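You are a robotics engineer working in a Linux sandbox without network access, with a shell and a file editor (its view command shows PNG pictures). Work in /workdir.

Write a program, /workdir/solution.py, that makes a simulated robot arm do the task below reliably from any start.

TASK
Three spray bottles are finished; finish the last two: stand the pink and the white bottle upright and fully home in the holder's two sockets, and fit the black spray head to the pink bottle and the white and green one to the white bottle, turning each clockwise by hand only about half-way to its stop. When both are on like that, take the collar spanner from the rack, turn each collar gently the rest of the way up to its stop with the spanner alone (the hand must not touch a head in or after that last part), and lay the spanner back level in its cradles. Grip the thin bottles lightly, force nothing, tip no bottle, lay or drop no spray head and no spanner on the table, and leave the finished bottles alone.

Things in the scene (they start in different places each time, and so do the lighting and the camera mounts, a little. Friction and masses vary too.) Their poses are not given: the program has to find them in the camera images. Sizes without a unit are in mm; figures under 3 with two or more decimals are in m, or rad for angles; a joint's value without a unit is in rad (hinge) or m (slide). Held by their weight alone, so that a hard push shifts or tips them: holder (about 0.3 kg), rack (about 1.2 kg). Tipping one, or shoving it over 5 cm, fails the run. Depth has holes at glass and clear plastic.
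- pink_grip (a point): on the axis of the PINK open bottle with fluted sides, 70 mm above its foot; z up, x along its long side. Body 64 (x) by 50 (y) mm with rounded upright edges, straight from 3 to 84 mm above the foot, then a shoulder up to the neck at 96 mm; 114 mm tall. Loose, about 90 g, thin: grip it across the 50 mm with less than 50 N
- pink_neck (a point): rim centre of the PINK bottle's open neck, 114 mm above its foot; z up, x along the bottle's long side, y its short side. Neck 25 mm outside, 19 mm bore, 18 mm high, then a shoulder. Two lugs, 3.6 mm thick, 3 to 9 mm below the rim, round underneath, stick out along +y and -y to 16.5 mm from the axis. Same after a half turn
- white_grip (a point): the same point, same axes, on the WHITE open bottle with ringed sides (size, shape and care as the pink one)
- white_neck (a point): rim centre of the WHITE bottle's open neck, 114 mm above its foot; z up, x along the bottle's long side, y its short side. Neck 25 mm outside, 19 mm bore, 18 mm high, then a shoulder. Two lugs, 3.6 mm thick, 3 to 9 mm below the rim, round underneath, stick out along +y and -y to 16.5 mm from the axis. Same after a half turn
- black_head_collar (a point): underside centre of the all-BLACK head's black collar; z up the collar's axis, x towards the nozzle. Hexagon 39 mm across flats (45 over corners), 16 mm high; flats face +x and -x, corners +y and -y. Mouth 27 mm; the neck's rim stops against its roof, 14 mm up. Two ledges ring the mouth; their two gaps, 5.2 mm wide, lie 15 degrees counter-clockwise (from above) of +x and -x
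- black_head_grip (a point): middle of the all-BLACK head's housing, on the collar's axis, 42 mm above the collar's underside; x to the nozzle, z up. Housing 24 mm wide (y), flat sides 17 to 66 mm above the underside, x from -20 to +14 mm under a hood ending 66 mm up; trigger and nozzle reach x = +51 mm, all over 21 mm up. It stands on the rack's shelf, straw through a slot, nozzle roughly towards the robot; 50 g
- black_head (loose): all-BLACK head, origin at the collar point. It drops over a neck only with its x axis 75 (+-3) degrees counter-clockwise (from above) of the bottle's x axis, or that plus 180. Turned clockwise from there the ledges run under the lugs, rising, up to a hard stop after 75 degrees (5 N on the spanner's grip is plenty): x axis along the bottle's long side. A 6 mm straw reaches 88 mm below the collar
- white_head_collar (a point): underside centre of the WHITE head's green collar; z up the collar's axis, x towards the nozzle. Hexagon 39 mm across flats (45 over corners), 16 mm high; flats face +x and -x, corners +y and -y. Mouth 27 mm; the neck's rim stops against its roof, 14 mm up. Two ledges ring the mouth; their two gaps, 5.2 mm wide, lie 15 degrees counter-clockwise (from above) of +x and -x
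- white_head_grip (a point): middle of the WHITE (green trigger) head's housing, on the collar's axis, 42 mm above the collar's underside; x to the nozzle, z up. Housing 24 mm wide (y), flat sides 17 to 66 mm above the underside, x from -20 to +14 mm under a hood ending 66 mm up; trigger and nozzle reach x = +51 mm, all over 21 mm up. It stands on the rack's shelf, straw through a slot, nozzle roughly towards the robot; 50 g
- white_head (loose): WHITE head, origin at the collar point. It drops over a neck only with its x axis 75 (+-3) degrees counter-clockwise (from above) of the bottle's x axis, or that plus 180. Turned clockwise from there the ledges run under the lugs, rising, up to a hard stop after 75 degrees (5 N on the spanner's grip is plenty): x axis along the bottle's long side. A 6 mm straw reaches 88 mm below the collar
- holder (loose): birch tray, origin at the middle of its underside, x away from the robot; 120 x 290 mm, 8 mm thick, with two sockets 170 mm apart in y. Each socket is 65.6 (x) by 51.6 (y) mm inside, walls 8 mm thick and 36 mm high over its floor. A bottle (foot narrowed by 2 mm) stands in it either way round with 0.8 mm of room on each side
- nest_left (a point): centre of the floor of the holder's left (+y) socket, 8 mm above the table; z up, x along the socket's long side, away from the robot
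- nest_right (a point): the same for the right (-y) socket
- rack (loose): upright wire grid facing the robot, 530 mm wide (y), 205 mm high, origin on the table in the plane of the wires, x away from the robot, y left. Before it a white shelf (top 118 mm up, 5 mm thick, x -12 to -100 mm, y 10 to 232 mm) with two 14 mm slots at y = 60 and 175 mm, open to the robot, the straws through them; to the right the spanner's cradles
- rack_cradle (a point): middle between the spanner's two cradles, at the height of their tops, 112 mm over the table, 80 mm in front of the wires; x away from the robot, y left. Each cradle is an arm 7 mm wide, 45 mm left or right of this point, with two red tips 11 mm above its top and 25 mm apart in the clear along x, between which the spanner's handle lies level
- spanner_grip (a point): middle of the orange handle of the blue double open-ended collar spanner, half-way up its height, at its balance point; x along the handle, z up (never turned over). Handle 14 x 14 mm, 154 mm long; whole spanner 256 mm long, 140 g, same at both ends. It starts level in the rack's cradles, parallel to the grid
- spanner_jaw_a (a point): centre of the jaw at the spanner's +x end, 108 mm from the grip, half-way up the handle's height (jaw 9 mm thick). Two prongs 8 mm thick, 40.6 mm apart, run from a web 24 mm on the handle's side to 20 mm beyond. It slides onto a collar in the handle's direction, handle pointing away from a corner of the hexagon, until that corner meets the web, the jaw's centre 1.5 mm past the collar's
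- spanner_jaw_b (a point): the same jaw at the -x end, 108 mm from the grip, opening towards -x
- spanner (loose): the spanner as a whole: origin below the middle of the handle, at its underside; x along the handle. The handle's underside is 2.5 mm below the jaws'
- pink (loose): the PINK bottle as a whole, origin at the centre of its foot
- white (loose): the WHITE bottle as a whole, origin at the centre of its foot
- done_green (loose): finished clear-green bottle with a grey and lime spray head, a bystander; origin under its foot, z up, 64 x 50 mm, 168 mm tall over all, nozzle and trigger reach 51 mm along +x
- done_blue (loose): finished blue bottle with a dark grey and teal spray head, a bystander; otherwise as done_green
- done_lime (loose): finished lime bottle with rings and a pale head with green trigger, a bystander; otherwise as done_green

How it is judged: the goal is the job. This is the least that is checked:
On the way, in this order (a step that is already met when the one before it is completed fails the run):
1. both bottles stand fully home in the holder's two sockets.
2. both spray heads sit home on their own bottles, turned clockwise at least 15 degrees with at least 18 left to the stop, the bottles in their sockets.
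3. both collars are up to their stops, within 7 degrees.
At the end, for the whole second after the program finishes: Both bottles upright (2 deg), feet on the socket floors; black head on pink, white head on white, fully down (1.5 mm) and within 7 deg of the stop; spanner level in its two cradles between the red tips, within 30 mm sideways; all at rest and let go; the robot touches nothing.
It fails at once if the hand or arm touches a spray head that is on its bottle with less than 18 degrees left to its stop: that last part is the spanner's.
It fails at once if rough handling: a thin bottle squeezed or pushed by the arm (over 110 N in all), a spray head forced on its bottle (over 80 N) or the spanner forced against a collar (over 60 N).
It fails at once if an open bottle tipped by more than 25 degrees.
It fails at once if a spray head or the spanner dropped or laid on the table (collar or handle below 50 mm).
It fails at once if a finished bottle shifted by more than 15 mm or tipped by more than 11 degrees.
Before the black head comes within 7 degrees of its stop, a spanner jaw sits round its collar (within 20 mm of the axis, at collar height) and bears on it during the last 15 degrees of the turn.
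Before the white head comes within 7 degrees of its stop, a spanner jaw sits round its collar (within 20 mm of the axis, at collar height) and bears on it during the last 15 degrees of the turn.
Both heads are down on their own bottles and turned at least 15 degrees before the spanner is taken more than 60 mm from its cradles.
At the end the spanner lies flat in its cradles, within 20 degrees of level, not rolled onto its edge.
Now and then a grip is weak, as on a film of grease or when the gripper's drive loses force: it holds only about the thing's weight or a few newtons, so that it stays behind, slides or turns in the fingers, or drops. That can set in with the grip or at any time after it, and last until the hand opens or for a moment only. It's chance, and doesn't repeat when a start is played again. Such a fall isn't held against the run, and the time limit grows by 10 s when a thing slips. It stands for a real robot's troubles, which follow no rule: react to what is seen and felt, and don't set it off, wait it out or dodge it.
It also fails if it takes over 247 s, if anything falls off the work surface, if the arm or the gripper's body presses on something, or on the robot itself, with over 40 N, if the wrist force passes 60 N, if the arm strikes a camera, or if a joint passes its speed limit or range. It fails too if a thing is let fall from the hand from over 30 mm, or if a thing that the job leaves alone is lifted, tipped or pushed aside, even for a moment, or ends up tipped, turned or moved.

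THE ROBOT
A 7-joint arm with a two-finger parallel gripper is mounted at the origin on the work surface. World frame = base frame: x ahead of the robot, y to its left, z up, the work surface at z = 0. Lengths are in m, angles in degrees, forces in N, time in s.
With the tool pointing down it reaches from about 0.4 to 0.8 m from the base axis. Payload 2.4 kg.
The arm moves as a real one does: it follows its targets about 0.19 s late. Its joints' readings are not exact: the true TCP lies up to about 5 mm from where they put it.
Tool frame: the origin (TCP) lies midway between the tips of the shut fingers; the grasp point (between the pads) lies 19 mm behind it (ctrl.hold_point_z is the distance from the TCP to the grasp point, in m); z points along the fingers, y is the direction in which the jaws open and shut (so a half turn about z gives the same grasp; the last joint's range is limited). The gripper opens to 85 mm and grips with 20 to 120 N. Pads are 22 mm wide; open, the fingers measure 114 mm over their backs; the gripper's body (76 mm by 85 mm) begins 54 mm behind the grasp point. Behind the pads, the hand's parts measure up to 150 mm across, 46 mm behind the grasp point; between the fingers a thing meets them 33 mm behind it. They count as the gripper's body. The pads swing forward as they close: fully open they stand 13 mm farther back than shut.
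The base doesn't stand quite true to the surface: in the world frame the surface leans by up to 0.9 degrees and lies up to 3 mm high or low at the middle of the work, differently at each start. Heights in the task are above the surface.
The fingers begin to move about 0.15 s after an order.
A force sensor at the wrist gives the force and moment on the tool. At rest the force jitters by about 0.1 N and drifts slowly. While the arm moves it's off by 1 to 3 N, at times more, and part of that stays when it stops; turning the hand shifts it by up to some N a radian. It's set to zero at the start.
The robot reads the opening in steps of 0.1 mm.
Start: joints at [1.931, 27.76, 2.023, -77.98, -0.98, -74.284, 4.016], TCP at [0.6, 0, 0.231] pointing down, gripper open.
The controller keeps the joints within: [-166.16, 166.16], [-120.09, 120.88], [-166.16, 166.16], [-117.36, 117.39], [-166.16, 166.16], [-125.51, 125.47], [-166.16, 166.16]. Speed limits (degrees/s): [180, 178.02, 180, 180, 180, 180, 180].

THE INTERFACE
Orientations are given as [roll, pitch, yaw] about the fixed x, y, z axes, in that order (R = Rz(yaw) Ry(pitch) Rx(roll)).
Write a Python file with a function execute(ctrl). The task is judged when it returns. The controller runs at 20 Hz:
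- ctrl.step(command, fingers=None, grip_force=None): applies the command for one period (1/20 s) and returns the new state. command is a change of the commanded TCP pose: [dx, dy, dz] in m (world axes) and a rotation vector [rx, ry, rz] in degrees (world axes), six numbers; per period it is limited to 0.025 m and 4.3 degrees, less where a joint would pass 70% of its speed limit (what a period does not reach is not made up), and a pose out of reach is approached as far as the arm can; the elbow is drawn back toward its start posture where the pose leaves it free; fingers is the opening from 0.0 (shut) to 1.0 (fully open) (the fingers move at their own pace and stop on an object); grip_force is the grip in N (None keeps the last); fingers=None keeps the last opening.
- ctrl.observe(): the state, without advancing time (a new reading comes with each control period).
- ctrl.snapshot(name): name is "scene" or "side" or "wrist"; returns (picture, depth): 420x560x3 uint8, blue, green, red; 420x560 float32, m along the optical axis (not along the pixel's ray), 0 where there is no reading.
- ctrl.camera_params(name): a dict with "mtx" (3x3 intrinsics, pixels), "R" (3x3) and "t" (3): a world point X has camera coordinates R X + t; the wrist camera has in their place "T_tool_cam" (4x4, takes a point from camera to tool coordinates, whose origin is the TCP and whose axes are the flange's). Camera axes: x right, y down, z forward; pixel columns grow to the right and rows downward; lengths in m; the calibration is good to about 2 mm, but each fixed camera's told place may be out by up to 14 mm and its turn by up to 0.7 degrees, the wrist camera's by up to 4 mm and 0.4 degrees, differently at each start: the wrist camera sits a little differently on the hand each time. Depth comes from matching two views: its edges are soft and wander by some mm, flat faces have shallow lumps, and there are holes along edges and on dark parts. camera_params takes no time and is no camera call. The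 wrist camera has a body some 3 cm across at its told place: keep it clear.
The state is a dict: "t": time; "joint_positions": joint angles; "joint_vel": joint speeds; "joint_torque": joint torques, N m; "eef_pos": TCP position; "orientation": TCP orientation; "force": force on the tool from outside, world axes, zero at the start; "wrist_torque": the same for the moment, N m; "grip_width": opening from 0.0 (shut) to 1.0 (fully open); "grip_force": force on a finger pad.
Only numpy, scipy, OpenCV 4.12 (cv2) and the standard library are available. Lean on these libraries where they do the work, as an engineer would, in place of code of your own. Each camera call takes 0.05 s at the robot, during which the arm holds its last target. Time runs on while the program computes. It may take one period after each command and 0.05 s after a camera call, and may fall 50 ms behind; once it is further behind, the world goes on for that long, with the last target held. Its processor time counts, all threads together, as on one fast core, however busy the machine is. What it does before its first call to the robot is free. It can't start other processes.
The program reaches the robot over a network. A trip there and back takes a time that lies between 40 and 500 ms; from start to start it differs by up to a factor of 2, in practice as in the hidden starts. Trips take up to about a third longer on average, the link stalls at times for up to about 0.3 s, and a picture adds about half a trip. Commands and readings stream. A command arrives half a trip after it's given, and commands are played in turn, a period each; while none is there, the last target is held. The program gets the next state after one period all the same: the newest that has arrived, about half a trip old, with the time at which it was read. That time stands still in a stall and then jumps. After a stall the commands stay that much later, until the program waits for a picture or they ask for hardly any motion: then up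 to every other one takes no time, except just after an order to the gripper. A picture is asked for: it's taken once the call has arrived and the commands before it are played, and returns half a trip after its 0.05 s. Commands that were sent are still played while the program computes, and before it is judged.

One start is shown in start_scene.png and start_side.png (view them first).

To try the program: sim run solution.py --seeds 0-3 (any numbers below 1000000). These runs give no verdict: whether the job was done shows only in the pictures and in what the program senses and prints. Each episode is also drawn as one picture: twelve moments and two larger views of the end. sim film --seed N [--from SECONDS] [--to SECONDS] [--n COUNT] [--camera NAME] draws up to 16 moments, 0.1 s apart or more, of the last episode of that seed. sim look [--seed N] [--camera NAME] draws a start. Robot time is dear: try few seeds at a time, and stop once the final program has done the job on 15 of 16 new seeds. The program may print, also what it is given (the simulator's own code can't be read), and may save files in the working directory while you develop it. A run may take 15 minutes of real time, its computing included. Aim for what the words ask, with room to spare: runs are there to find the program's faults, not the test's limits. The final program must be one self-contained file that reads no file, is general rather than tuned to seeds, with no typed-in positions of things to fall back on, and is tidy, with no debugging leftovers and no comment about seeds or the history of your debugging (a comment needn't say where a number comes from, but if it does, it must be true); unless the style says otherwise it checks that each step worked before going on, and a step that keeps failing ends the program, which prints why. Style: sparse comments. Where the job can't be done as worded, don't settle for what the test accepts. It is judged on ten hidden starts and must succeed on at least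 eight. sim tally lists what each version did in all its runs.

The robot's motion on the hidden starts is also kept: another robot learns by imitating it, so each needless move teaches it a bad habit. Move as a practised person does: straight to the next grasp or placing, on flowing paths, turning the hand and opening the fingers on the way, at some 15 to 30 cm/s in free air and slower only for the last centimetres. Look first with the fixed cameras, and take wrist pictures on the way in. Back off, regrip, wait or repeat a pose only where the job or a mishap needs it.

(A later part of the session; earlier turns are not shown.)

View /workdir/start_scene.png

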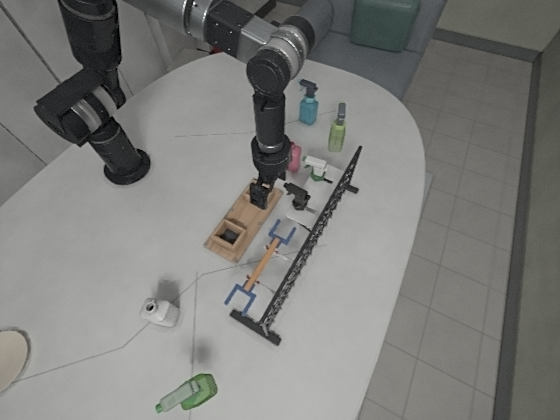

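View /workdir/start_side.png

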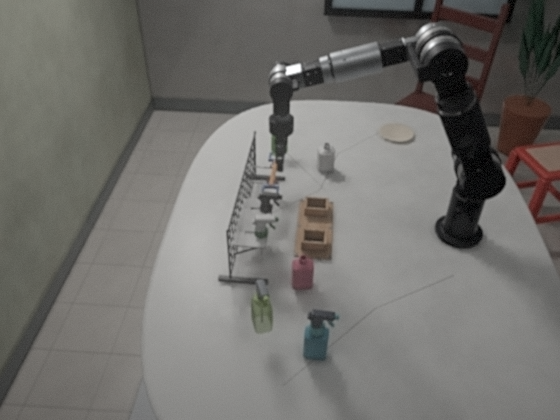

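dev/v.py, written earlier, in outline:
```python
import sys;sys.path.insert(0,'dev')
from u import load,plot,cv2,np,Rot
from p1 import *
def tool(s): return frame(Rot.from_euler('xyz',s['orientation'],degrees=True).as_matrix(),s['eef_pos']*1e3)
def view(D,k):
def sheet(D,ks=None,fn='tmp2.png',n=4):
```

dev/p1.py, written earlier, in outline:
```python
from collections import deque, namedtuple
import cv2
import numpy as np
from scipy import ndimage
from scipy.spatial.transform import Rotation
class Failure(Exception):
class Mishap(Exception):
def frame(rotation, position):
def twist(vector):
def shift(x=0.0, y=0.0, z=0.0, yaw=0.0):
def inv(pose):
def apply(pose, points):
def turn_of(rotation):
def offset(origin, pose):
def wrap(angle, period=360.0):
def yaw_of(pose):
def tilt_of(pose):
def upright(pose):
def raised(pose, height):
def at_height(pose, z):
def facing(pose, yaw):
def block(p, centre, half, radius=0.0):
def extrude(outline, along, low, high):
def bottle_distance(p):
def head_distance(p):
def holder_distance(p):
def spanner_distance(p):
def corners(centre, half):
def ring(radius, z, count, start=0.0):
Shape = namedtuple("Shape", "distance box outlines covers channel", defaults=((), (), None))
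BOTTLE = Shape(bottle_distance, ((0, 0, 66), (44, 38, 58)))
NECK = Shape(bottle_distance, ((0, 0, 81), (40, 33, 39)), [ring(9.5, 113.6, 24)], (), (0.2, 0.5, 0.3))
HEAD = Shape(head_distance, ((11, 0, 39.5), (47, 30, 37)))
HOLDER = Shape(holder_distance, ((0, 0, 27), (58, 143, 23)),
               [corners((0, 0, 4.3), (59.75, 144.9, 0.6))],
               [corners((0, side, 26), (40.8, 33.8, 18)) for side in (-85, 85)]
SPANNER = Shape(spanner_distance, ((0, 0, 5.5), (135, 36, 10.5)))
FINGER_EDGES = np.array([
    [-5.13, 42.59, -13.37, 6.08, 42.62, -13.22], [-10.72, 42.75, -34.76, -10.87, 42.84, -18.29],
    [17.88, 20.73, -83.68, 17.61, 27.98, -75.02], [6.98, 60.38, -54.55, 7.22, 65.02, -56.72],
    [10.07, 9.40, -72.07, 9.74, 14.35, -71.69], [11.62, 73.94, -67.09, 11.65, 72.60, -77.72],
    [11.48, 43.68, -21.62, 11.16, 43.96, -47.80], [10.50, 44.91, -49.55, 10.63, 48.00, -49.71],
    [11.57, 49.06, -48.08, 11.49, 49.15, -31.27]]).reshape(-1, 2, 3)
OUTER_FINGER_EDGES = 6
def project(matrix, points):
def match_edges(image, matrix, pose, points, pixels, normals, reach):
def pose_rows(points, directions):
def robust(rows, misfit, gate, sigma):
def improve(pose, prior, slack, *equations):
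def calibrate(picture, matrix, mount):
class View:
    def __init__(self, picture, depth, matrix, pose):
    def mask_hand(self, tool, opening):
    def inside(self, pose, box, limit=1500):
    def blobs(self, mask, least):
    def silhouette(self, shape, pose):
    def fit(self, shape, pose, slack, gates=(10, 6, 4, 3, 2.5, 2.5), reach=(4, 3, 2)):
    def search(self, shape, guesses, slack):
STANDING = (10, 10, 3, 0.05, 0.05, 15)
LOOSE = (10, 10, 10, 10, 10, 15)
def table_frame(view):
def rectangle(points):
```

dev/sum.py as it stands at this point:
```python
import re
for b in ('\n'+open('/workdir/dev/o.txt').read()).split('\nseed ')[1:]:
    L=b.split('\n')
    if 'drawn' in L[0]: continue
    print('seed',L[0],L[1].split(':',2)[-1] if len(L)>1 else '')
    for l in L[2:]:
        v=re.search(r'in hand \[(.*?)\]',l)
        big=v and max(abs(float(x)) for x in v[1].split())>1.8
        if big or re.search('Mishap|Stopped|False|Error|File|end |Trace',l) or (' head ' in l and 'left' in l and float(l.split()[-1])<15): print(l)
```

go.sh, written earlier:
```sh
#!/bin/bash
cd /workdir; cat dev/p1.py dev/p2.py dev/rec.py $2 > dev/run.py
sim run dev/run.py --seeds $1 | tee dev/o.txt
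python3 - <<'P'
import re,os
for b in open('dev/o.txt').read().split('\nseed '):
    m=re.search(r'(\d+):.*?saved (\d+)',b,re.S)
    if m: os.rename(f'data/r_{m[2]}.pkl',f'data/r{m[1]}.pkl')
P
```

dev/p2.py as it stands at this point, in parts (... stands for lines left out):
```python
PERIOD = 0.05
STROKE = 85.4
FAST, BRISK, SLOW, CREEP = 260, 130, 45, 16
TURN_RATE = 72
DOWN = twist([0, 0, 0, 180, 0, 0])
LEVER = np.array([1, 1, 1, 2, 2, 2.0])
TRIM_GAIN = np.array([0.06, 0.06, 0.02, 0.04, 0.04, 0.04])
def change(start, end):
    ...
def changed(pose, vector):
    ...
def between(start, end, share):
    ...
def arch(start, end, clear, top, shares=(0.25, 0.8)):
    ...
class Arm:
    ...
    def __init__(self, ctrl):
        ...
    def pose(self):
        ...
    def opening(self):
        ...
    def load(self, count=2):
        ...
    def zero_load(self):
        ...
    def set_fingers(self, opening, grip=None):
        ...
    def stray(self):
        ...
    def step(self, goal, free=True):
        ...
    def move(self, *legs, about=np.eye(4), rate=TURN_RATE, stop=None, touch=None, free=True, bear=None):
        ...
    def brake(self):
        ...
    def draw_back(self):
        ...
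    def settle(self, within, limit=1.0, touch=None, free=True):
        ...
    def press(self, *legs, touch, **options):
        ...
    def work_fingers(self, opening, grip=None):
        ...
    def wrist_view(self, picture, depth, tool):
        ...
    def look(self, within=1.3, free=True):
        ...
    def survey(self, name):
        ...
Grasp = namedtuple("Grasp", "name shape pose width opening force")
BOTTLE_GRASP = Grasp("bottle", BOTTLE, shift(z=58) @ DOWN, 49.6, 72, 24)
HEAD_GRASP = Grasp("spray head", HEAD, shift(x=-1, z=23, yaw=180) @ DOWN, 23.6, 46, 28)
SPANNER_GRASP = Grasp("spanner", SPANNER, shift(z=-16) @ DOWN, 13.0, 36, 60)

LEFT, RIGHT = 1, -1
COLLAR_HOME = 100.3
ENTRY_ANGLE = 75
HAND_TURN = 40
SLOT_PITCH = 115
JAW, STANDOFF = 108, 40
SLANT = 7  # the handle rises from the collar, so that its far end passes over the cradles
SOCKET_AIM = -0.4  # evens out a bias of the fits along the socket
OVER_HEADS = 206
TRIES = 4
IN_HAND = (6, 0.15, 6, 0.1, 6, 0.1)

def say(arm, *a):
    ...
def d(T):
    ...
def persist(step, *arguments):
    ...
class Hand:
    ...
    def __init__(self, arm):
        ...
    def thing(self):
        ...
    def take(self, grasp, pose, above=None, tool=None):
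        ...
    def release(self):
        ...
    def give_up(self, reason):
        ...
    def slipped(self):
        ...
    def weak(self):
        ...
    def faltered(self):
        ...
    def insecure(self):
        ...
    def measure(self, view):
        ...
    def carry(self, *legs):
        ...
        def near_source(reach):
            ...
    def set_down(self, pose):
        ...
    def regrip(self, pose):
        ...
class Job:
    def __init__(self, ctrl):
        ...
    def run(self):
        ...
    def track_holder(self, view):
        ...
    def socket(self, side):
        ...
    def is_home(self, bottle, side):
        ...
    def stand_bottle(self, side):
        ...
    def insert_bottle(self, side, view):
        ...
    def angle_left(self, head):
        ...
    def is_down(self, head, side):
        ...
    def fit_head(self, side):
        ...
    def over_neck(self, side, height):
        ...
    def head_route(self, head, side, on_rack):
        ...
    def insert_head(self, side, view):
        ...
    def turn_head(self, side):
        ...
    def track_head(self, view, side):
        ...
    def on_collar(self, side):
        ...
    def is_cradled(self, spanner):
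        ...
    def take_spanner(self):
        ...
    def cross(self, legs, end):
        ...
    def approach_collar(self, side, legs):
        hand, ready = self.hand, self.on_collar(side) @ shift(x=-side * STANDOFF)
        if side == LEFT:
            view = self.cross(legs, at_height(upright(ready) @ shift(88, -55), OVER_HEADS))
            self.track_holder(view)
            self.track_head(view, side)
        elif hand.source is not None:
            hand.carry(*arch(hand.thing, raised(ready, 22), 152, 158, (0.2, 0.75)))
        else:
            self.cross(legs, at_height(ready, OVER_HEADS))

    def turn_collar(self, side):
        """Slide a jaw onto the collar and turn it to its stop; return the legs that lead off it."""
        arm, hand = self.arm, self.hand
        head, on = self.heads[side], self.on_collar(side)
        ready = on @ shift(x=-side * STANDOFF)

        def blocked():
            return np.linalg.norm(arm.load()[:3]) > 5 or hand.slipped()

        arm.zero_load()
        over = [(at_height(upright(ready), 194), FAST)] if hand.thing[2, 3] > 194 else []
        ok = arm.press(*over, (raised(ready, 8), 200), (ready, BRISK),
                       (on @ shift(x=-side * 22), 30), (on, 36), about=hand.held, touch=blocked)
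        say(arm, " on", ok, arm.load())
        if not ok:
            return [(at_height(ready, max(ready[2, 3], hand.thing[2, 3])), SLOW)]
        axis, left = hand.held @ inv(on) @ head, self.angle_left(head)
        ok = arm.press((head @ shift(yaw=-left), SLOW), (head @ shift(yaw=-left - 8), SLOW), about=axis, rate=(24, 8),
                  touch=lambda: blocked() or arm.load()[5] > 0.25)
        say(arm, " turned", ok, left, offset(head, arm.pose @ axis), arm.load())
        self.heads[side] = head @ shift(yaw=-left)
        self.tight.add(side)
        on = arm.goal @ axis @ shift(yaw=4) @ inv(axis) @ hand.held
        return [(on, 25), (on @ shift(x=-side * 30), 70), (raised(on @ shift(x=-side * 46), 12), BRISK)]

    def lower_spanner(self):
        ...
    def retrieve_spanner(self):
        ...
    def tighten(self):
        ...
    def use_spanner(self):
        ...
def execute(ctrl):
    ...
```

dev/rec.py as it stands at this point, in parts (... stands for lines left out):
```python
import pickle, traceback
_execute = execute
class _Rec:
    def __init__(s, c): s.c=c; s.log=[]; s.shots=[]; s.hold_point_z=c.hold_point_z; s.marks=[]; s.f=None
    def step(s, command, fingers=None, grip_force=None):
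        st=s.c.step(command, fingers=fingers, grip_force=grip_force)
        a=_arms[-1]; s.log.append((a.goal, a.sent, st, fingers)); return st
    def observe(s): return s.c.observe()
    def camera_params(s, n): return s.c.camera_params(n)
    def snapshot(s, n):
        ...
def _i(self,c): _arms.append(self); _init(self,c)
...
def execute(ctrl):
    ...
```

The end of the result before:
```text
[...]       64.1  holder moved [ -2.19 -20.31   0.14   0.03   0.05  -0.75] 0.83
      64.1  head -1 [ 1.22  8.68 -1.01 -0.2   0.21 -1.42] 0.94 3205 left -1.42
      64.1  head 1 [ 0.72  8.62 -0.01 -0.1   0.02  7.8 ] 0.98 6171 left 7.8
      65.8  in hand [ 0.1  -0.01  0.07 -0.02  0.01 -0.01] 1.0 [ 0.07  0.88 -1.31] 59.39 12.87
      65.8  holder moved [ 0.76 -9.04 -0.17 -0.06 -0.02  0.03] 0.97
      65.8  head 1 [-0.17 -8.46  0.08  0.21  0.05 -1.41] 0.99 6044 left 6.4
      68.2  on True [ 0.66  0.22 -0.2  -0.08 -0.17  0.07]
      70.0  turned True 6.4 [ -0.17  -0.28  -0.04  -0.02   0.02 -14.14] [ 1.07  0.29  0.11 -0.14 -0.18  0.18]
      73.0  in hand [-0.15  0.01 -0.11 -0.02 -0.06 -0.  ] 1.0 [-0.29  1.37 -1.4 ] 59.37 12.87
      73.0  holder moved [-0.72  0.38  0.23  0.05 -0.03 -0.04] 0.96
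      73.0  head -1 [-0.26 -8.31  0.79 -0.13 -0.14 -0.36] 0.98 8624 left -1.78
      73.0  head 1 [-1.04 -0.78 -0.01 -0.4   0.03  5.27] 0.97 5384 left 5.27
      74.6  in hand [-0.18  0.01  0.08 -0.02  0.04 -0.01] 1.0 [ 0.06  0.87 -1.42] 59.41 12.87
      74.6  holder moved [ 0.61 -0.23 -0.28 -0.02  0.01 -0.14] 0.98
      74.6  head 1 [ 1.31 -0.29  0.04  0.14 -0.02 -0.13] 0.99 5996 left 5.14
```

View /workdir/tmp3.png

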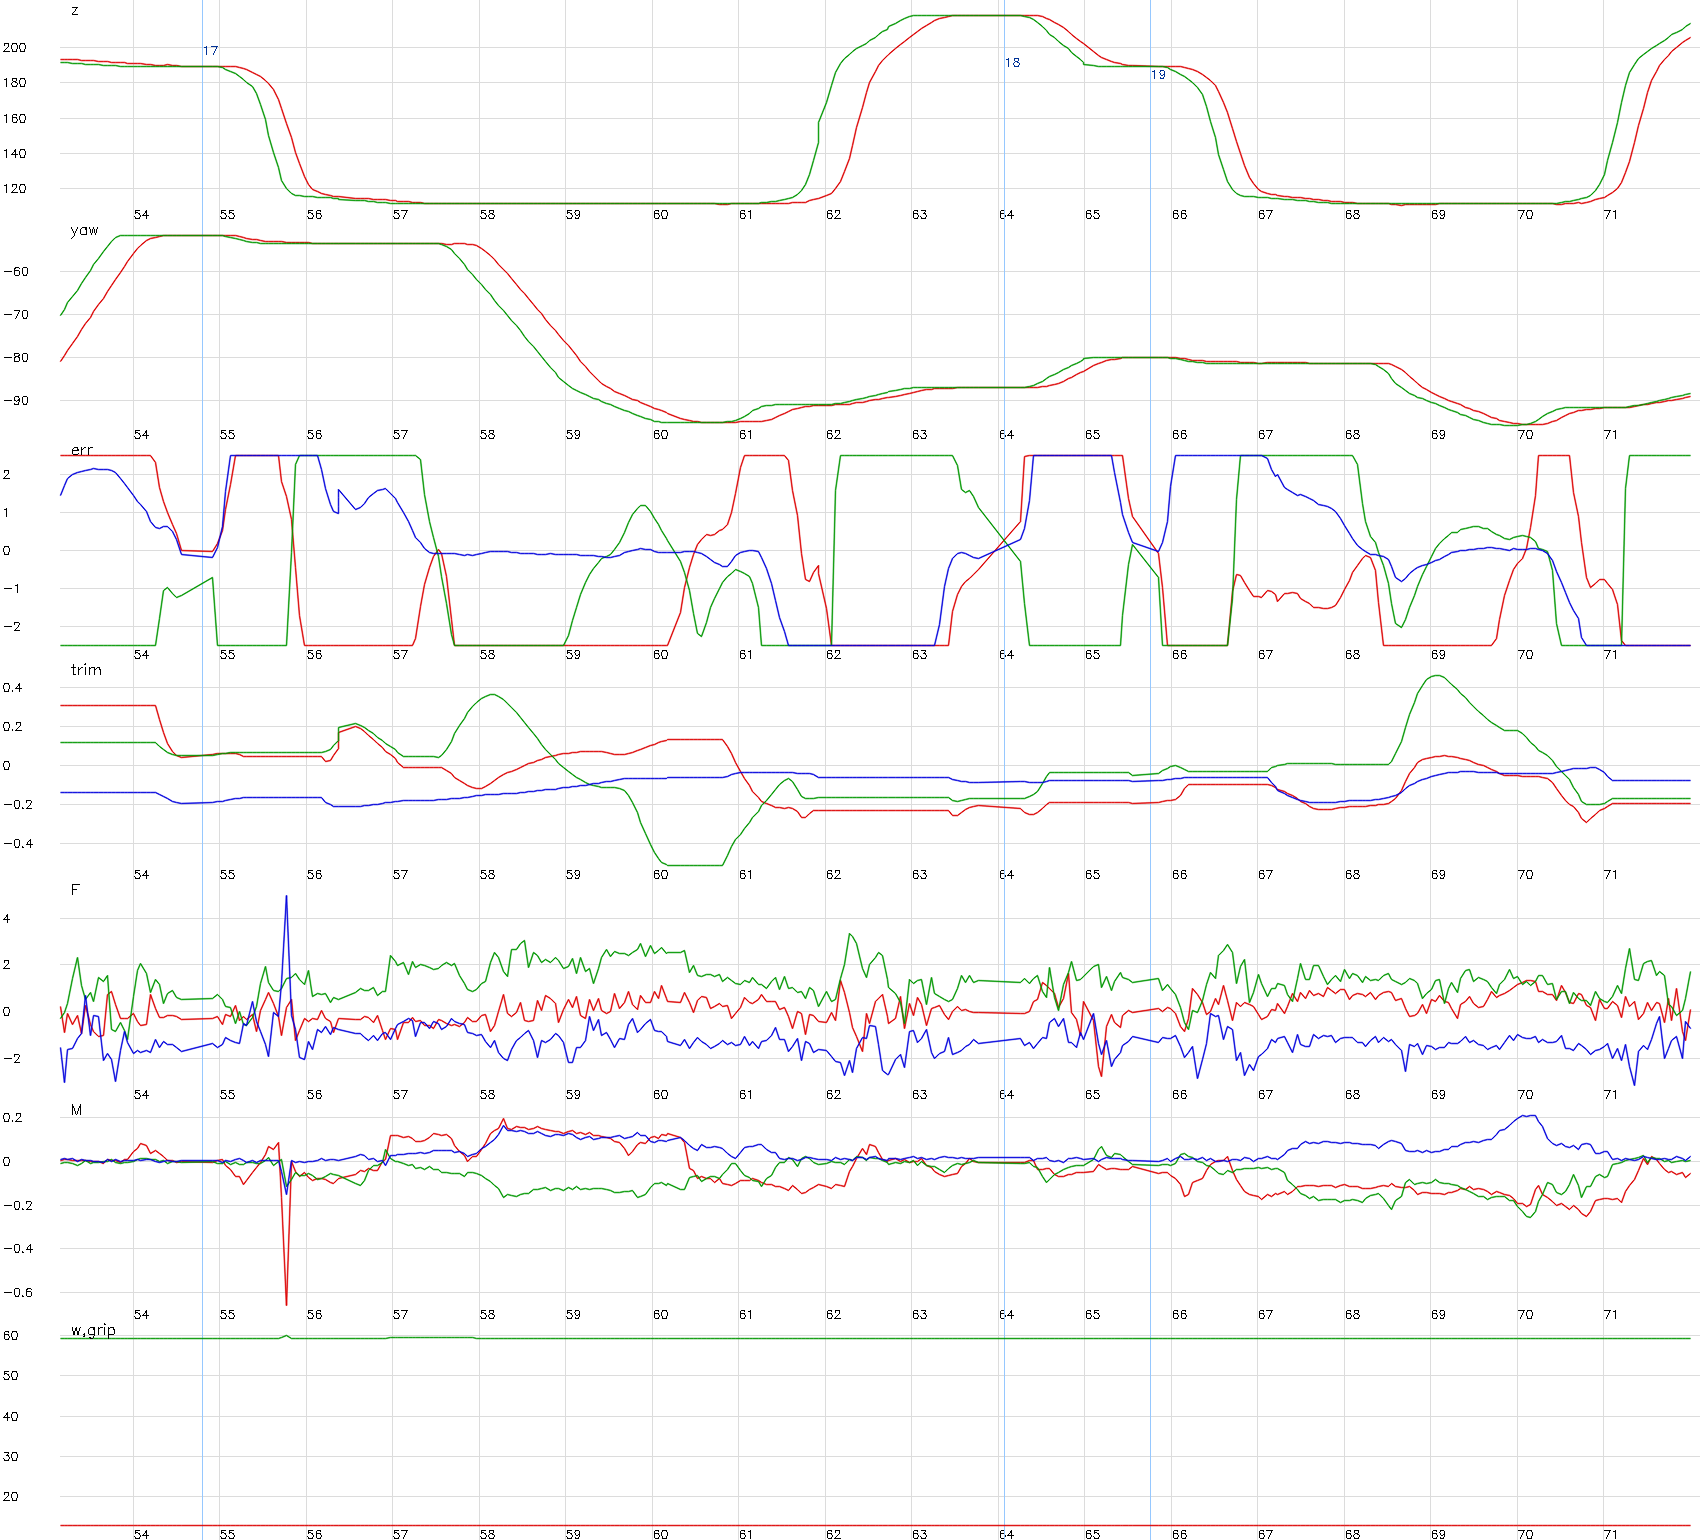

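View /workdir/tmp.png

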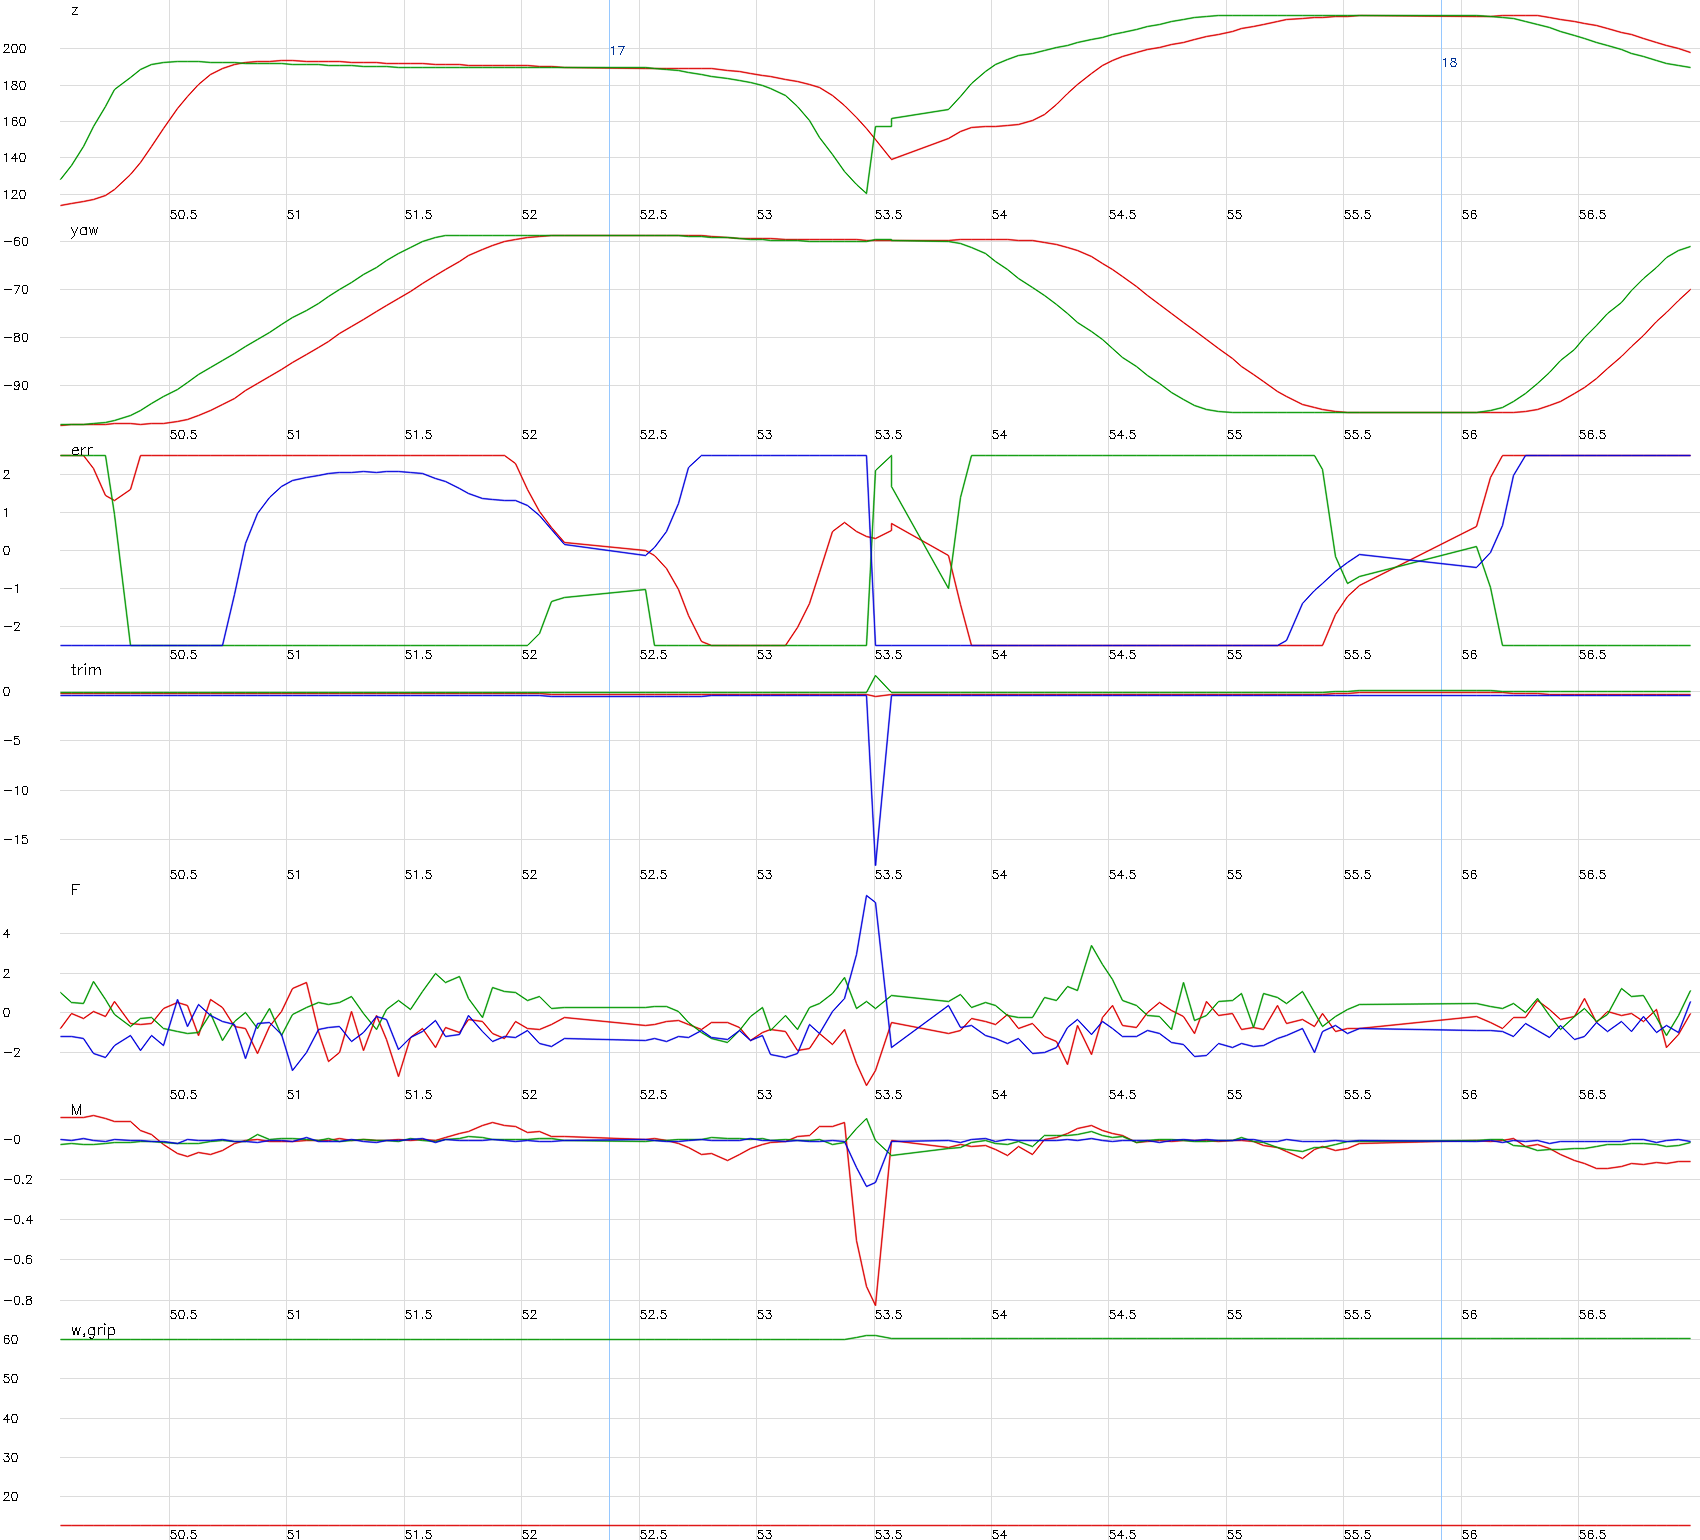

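```bash
cd /workdir && cat > dev/t10.py <<'E'
import sys;sys.path.insert(0,'dev')
from v import *
from p1 import *
DOWN = twist([0, 0, 0, 180, 0, 0]);G=shift(z=-16)@DOWN
for s in sys.argv[1:]:
    D=load('r'+s);L=D['log']
    t=np.array([l[2]['t'] for l in L]);w=np.array([l[2]['grip_width']*85.4 for l in L])
    idx=np.where(abs(w-13)<1)[0]
    T=[inv(D['level'])@tool(L[i][2])@inv(G) for i in idx];Tg=[L[i][0]@inv(G) for i in idx]
    # left approach: last pose before the left turn starts
    y=np.array([x[1,3] for x in T]);z=np.array([x[2,3] for x in T])
    k=np.argmax((y>100)&(z<185))
    k2=k+np.argmin([abs(x[2,3]-134.5) for x in Tg[k:k+14]]);R=upright(Tg[k2])
    print(s)
    for j in range(k-10,k+10):
        print('  %.2f'%t[idx[j]],'tip',apply(inv(R)@T[j],np.array([128,0,-4.5]))+(-128,0,R[2,3]),'goal',apply(inv(R)@Tg[j],np.array([128,0,-4.5]))+(-128,0,R[2,3]))
E
python3 dev/t10.py 10 8
```

View /workdir/tmp4.png

```text
10
  59.98 tip [ 83.42 -53.48 200.96] goal [ 42.64 -27.68 195.46]
  60.02 tip [ 80.12 -51.59 200.5 ] goal [ 31.69 -20.77 193.95]
  60.08 tip [ 74.82 -48.42 199.7 ] goal [ 21.14 -14.11 192.02]
  60.12 tip [ 67.29 -43.7  198.54] goal [ 11.94  -8.32 188.68]
  60.17 tip [ 58.38 -37.85 197.29] goal [  5.03  -3.99 182.92]
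  60.23 tip [ 48.57 -31.39 195.9 ] goal [  0.81  -1.39 174.32]
  60.28 tip [ 36.67 -23.55 193.92] goal [ -1.15  -0.26 163.29]
  60.31 tip [ 31.67 -20.24 192.8 ] goal [ -1.81  -0.   150.99]
  60.38 tip [ 19.86 -11.91 188.66] goal [ -2.08  -0.   139.  ]
  60.42 tip [ 12.24  -6.94 183.2 ] goal [ -2.2   -0.   128.66]
  60.48 tip [  6.45  -3.61 175.51] goal [ -2.01  -0.   120.89]
  60.51 tip [  3.77  -1.73 169.67] goal [ -1.38   0.   116.  ]
  60.56 tip [  0.91   0.36 159.88] goal [ -0.34   0.   113.56]
  60.63 tip [ -1.2    1.23 144.26] goal [  0.98   0.   112.63]
  60.68 tip [ -1.88   1.19 134.74] goal [  2.44   0.   112.33]
  60.73 tip [ -2.19   1.14 128.07] goal [  3.93   0.   112.15]
  60.77 tip [ -2.09   0.98 122.82] goal [  5.42   0.01 111.97]
  60.83 tip [ -1.17   0.69 117.91] goal [  6.91   0.01 111.79]
  60.88 tip [  0.16   0.55 115.55] goal [  8.4    0.01 111.61]
  60.93 tip [  1.84   0.34 114.  ] goal [  9.89   0.01 111.43]
8
  55.23 tip [ 83.08 -50.77 200.12] goal [ 44.53 -27.56 195.05]
  55.27 tip [ 78.59 -48.3  199.47] goal [ 33.67 -21.12 193.59]
  55.31 tip [ 74.31 -45.81 198.85] goal [ 23.09 -14.85 191.82]
  55.38 tip [ 63.36 -39.2  197.26] goal [ 13.58  -9.23 188.9 ]
  55.42 tip [ 53.92 -33.28 195.99] goal [  6.09  -4.82 183.81]
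  55.47 tip [ 45.55 -28.11 194.79] goal [  1.16  -1.95 175.95]
  55.52 tip [ 33.7  -20.71 192.64] goal [ -1.42  -0.53 165.52]
  55.57 tip [ 25.84 -15.58 190.53] goal [ -2.45  -0.07 153.48]
  55.62 tip [ 17.49 -10.01 186.72] goal [ -2.85  -0.   141.3 ]
  55.67 tip [  9.21  -5.12 179.47] goal [ -3.05  -0.   130.44]
  55.72 tip [  4.94  -2.95 172.55] goal [ -2.95  -0.   122.01]
  55.77 tip [  1.25  -0.33 162.09] goal [ -2.43  -0.01 116.48]
  55.83 tip [ -0.93   1.18 151.81] goal [ -1.48  -0.   113.59]
  55.88 tip [ -2.21   1.39 141.44] goal [ -0.19  -0.   112.45]
  55.92 tip [ -2.72   1.17 133.66] goal [  1.25  -0.   112.09]
  55.98 tip [ -3.04   1.01 124.91] goal [  2.74  -0.   111.91]
  56.02 tip [ -2.61   0.8  119.71] goal [  4.23  -0.   111.72]
  56.08 tip [ -1.53   0.59 116.47] goal [  5.72   0.   111.54]
  56.12 tip [ -0.12   0.54 114.67] goal [  7.21   0.   111.36]
  56.17 tip [  1.34   0.35 113.55] goal [  8.7    0.   111.18]
```

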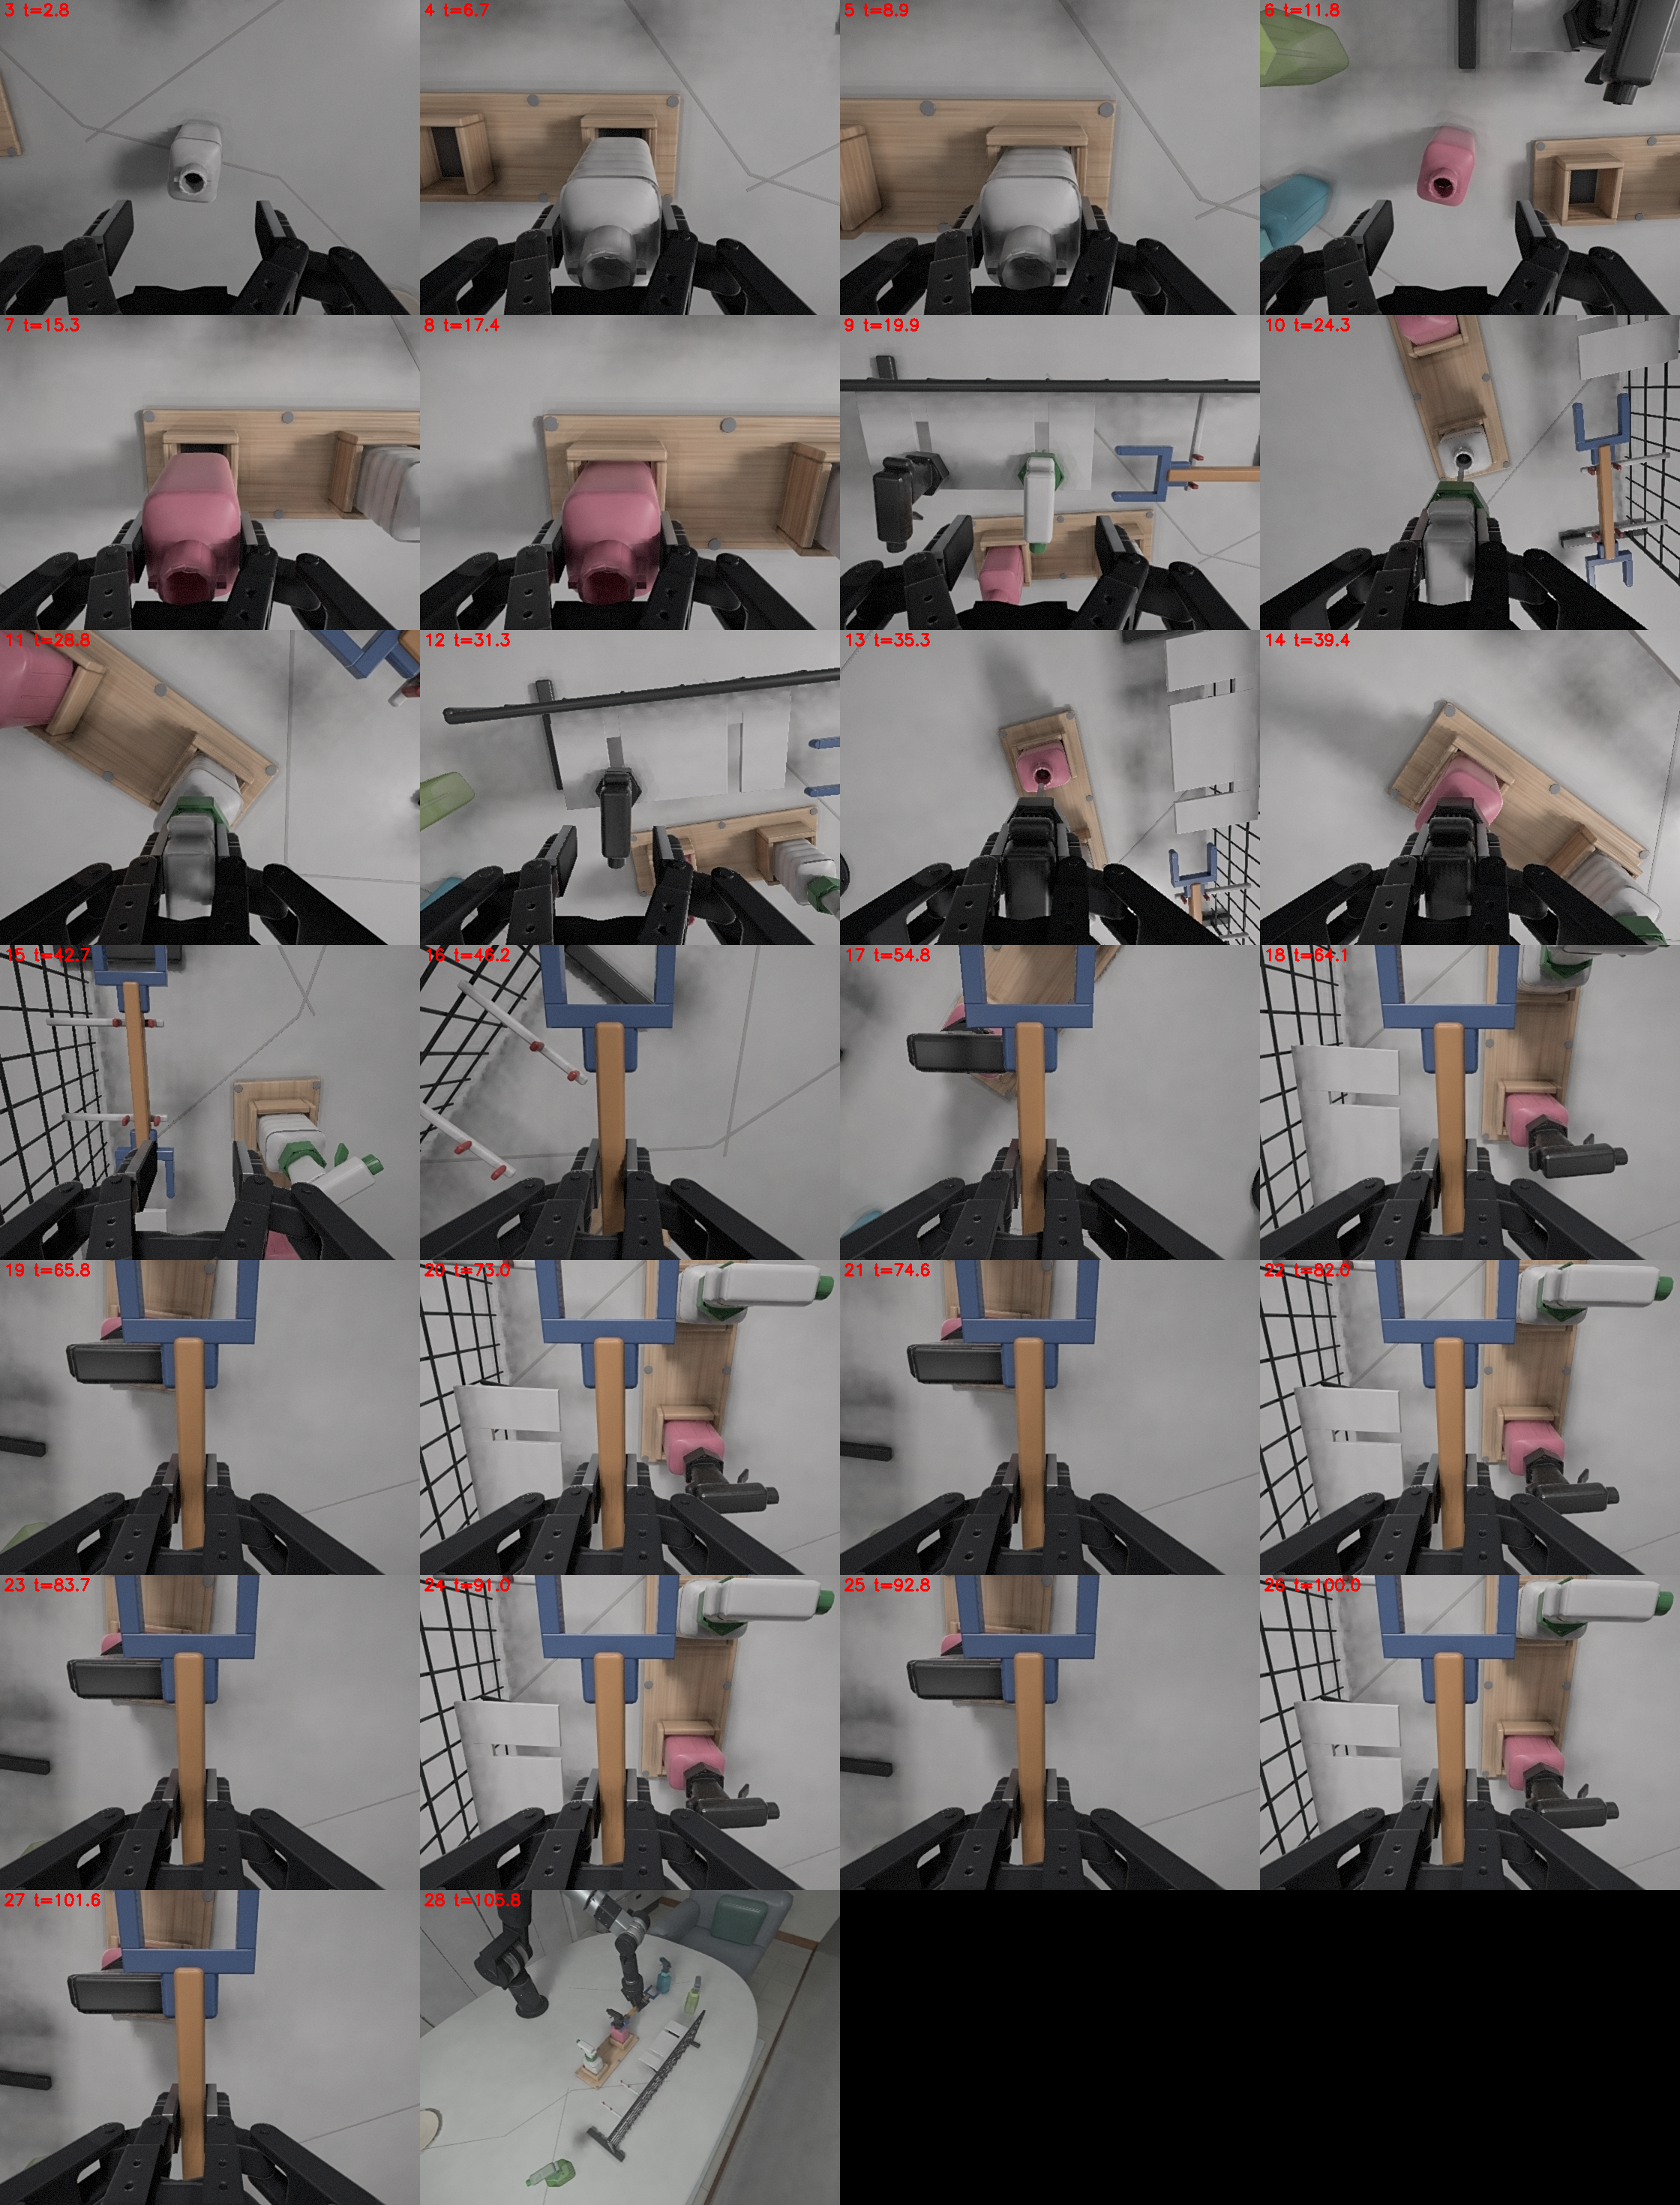

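```bash
cd /workdir && python3 - <<'E'
p2=open('/workdir/dev/p2.py').read()
def rep(a,b):
    global p2
    assert p2.count(a)==1,(p2.count(a),a)
    p2=p2.replace(a,b)
rep("JAW, STANDOFF = 108, 40","JAW, STANDOFF = 108, 44")
rep("at_height(upright(ready) @ shift(88, -55), OVER_HEADS)","at_height(upright(ready) @ shift(92, -55), OVER_HEADS)")
rep("over = [(at_height(upright(ready), 194), FAST)] if hand.thing[2, 3] > 194 else []",
    "over = [(at_height(upright(ready) @ shift(x=-side * 12), 200), FAST)] if hand.thing[2, 3] > 190 else []")
rep("(on @ shift(x=-side * 22), 30), (on, 36)","(on @ shift(x=-side * 22), 34), (on, 38)")
rep("""        return [(on, 25), (on @ shift(x=-side * 30), 70), (raised(on @ shift(x=-side * 46), 12), BRISK)]""",
"""        # Drawn off a little to the tightening side, a prong cannot turn the collar back.
        return [(on, 25), (on @ shift(-side * 12, side * 1.8), 60), (on @ shift(-side * 34, side * 1.8), 75),
                (raised(on @ shift(-side * 52, side * 1.8), 10), BRISK)]""")
open('/workdir/dev/p2.py','w').write(p2)
r=open('/workdir/dev/rec.py').read()
r=r.replace("s.log.append((a.goal, a.sent, st, fingers))","j=_jobs[-1]; s.log.append((a.goal, a.sent, st, fingers, j.hand.held, j.hand.grasp and j.hand.grasp.name, dict(j.heads), dict(j.bottles), j.holder, j.cradle, dict(j.racked)))")
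r=r.replace("_arms=[]","_arms=[];_jobs=[]\n_jinit=Job.__init__\ndef _j(self,c): _jobs.append(self); _jinit(self,c)\nJob.__init__=_j")
open('/workdir/dev/rec.py','w').write(r)
E
cat > dev/clear.py <<'E'
import sys;sys.path.insert(0,'dev')
from v import *
from p1 import *
def surf(f,lo,hi,st=2.0):
    g=np.stack(np.meshgrid(*[np.arange(a,b,st) for a,b in zip(lo,hi)]),-1).reshape(-1,3);d=f(g);return g[(d<0.3)&(d>-1.7)]
SP=surf(spanner_distance,(-128,-28.3,-6.5),(129,29,8),2.17);SP=SP[np.abs(SP[:,0])>50][::2]
HD=surf(head_distance,(-30,-24,-88),(54,24,70),2.5)[::3];BT=surf(bottle_distance,(-32,-25,0),(33,26,115),4)[::3]
def rack(p):
    return np.min([block(p,(24,237,-3.6),(44,111,2.5)),block(p,(80,115,-15),(2,265,102)),block(np.c_[p[:,0],abs(p[:,1]),p[:,2]],(28,45,-10),(52,3.5,3)),block(np.c_[abs(p[:,:2]),p[:,2]],(15,45,-2),(2.5,2.5,6))],axis=0)
def runs(t,d,thr):
    out=[];m=d<thr
    lab,n=ndimage.label(m)
    for k in range(1,n+1):
        i=np.where(lab==k)[0];out.append('%.1f-%.1f:%.1f'%(t[i[0]],t[i[-1]],d[i].min()))
    return ' '.join(out)
for s in sys.argv[1:]:
    D=load('r'+s);rows=[]
    for l in D['log']:
        st=l[2]
        if l[4] is None or st['grip_force']<5: continue
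        T=inv(D['level'])@tool(st)@l[4];P=apply(T,{'spanner':SP,'bottle':BT,'spray head':HD}[l[5]])
        dh=1e3
        for h in l[6].values():
            q=apply(inv(h),P)
            if l[5]=='spanner': q=q[q[:,2]>17.5]
            if len(q): dh=min(dh,head_distance(q).min())
        if l[5]!='spray head':
            for c,h in l[10].items():
                if h[0,3]>570: dh=min(dh,head_distance(apply(inv(h),P)).min())
        db=min([bottle_distance(apply(inv(b),P)).min() for b in l[7].values()]+[1e3])
        rows.append((st['t'],dh,db,rack(apply(inv(l[9]@shift(yaw=90)),P)).min(),holder_distance(apply(inv(l[8]),P)).min()))
    R=np.array(rows);print('seed',s)
    for k,n in enumerate(('heads','bottles','rack','holder')): print('  ',n,runs(R[:,0],R[:,k+1],12))
E
dev/go.sh 8,11,12,13 > /dev/null; python3 dev/sum.py; grep -E "laid| on | turned True" dev/o.txt; python3 dev/clear.py 8 11 12 13
```

```text
seed 8: ran (69.67 s, 0.33 s of it while the program computed)  10.68, 'joint_speed': 0.44}
      64.4  head -1 [ 1.54  0.44 -0.22 -0.03 -0.08 -1.55] 0.98 7755 left -1.55
      64.4  head 1 [-0.61 -1.34  0.15 -0.15  0.1  -0.03] 0.97 4887 left -0.03
      68.2 end [ 1.2   0.95  0.43  0.14  0.14 -0.27] 0.97
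seed 11: ran (70.19 s, 0.35 s of it while the program computed)  12.63, 'joint_speed': 0.46}
       4.8  in hand [-0.03  0.12 -3.8   0.07 -0.01  0.15] 0.99 [-0.03  0.14 -0.02] 2.58 49.94
       4.8 Mishap regrip
      65.5  head -1 [-0.33 -0.21 -0.02 -0.21 -0.01 -1.23] 0.99 7277 left -1.23
      65.5  head 1 [-1.09 -0.48  0.07 -0.15  0.13 -0.41] 0.96 4801 left -0.41
      68.8 end [ 1.26  0.39 -0.21  0.14 -0.03 -0.09] 0.98
seed 12: ran (67.48 s, 0.28 s of it while the program computed)  9.89, 'joint_speed': 0.51}
      62.2  head -1 [ 0.11  0.53 -0.21 -0.13 -0.05 -1.52] 0.98 8055 left -1.52
      62.2  head 1 [ 0.53 -0.59  0.07 -0.15  0.01  0.12] 0.96 4615 left 0.12
      66.0 end [ 1.37  0.89  0.36  0.22  0.14 -0.39] 0.98
seed 13: ran (71.1 s, 0.29 s of it while the program computed)  12.03, 'joint_speed': 0.47}
      66.1  head -1 [ 1.31 -0.04 -0.08 -0.22 -0.05 -1.72] 0.98 7890 left -1.72
      66.1  head 1 [ 0.03 -0.93  0.05 -0.05  0.08  0.42] 0.98 4621 left 0.42
      69.6 end [ 1.62  0.09 -0.15 -0.06  0.16 -0.39] 0.97
      48.1  on True [-0.08 -0.11 -0.15  0.01  0.01  0.  ]
      51.1  turned True 35.87 [  0.3   -0.12  -0.03   0.    -0.05 -43.53] [ 0.29  1.02 -0.43  0.05 -0.12  0.04]
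      57.6  on True [ 0.23 -0.16  0.1  -0.08 -0.08  0.01]
      61.0  turned True 34.99 [ -0.16   0.96  -0.28   0.03   0.03 -42.96] [ 0.79  1.29  0.78 -0.07 -0.09  0.1 ]
      66.8  laid True [ 0.41 -0.16  1.01 -0.01 -0.   -0.  ] [-0.05  0.13  0.14  0.01 -0.   -0.  ]
      49.8  on True [-0.16  0.05  0.07  0.01  0.   -0.01]
      52.7  turned True 36.03 [  0.07  -0.2   -0.02  -0.04  -0.03 -43.76] [ 1.01 -0.25  0.14 -0.03 -0.21 -0.03]
      59.2  on True [ 0.01  0.47 -0.06 -0.07 -0.08  0.01]
      62.4  turned True 34.89 [ -0.21   0.86  -0.28   0.04   0.02 -42.84] [ 0.36  1.22  0.59 -0.07 -0.06  0.08]
      67.6  laid True [ 0.32 -0.13  0.85 -0.    0.    0.02] [ 0.02 -0.11 -0.1   0.01  0.   -0.01]
      46.5  on True [-0.29  0.11 -0.02  0.02 -0.01 -0.01]
      49.6  turned True 35.17 [  0.21  -0.17  -0.06  -0.03  -0.04 -42.9 ] [ 1.   -0.09  0.51  0.01 -0.23 -0.03]
      55.8  on True [-0.07  0.29 -0.28 -0.12 -0.06  0.02]
      59.1  turned True 34.59 [ -0.42   0.86  -0.28   0.03   0.03 -42.55] [ 0.38  0.89  0.62 -0.11 -0.05  0.08]
      64.6  laid True [ 0.43 -0.22  0.88 -0.01 -0.01  0.01] [ 0.15 -0.03 -0.04  0.02 -0.01 -0.01]
      50.0  on True [ 0.15 -0.34 -0.06  0.02  0.01 -0.  ]
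      53.1  turned True 35.95 [  0.27   0.04  -0.02   0.02  -0.05 -43.67] [ 0.65  0.58  0.05  0.11 -0.15  0.01]
      59.4  on True [ 0.21  0.11  0.02 -0.08 -0.1   0.01]
      62.8  turned True 34.1 [ -0.43   0.91  -0.28   0.03   0.02 -42.04] [ 0.7   0.2   0.76 -0.08 -0.06  0.07]
      68.2  laid True [ 0.37 -0.17  1.07 -0.01  0.    0.03] [-0.19  0.33 -0.08  0.02 -0.   -0.  ]
seed 8
   heads 46.6-46.6:11.9 47.9-51.9:7.7 52.4-52.4:7.2 57.4-61.9:7.3 62.4-62.5:8.3
   bottles 25.1-29.3:-25.0 36.0-39.8:-24.9 47.0-52.3:7.6 56.6-62.3:7.6
   rack 21.4-22.5:-2.3 32.7-33.6:-2.2 44.5-45.0:0.2 47.4-48.6:10.8 66.1-67.0:0.3
   holder 7.3-9.1:-0.2 15.8-17.6:-0.1 27.4-29.3:11.7
seed 11
   heads 47.3-47.5:3.3 48.5-48.5:11.0 49.6-53.5:7.7 54.1-54.2:8.4 59.0-63.2:7.1 63.6-63.6:7.5
   bottles 27.3-31.1:-24.9 37.9-41.8:-25.0 48.8-54.1:6.5 58.3-63.5:6.5
   rack 24.2-25.1:-2.3 34.3-35.4:-2.4 46.3-46.9:0.9 66.9-67.8:0.2
   holder 10.0-11.9:-0.1 19.2-21.0:-0.0 29.6-31.1:11.2 40.2-41.8:11.1
seed 12
   heads 45.2-45.2:11.7 46.4-50.5:7.8 51.0-51.0:10.6 55.6-60.0:7.1 60.4-60.5:8.2
   bottles 24.0-27.7:-24.9 34.5-38.7:-25.0 45.6-50.9:7.9 54.9-60.3:8.1
   rack 20.8-21.7:-2.4 31.1-32.0:-2.3 43.2-43.7:-2.0 63.9-64.8:0.3
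   holder 7.0-8.8:-0.3 15.9-17.6:-0.1 26.2-27.7:11.9 36.6-38.7:11.9
seed 13
   heads 47.5-47.7:2.9 48.7-48.7:11.3 49.8-54.0:7.7 54.5-54.6:8.6 59.3-63.6:7.2 64.1-64.1:9.0
   bottles 26.2-30.4:-25.0 37.7-41.9:-24.9 49.1-54.4:7.7 58.5-64.0:7.9
   rack 22.5-23.6:-2.4 34.3-35.2:-2.5 46.5-47.1:0.9 67.6-68.4:0.3
   holder 7.3-9.2:-0.0 16.6-18.6:0.0 28.7-30.4:11.0 39.9-41.9:11.4
```

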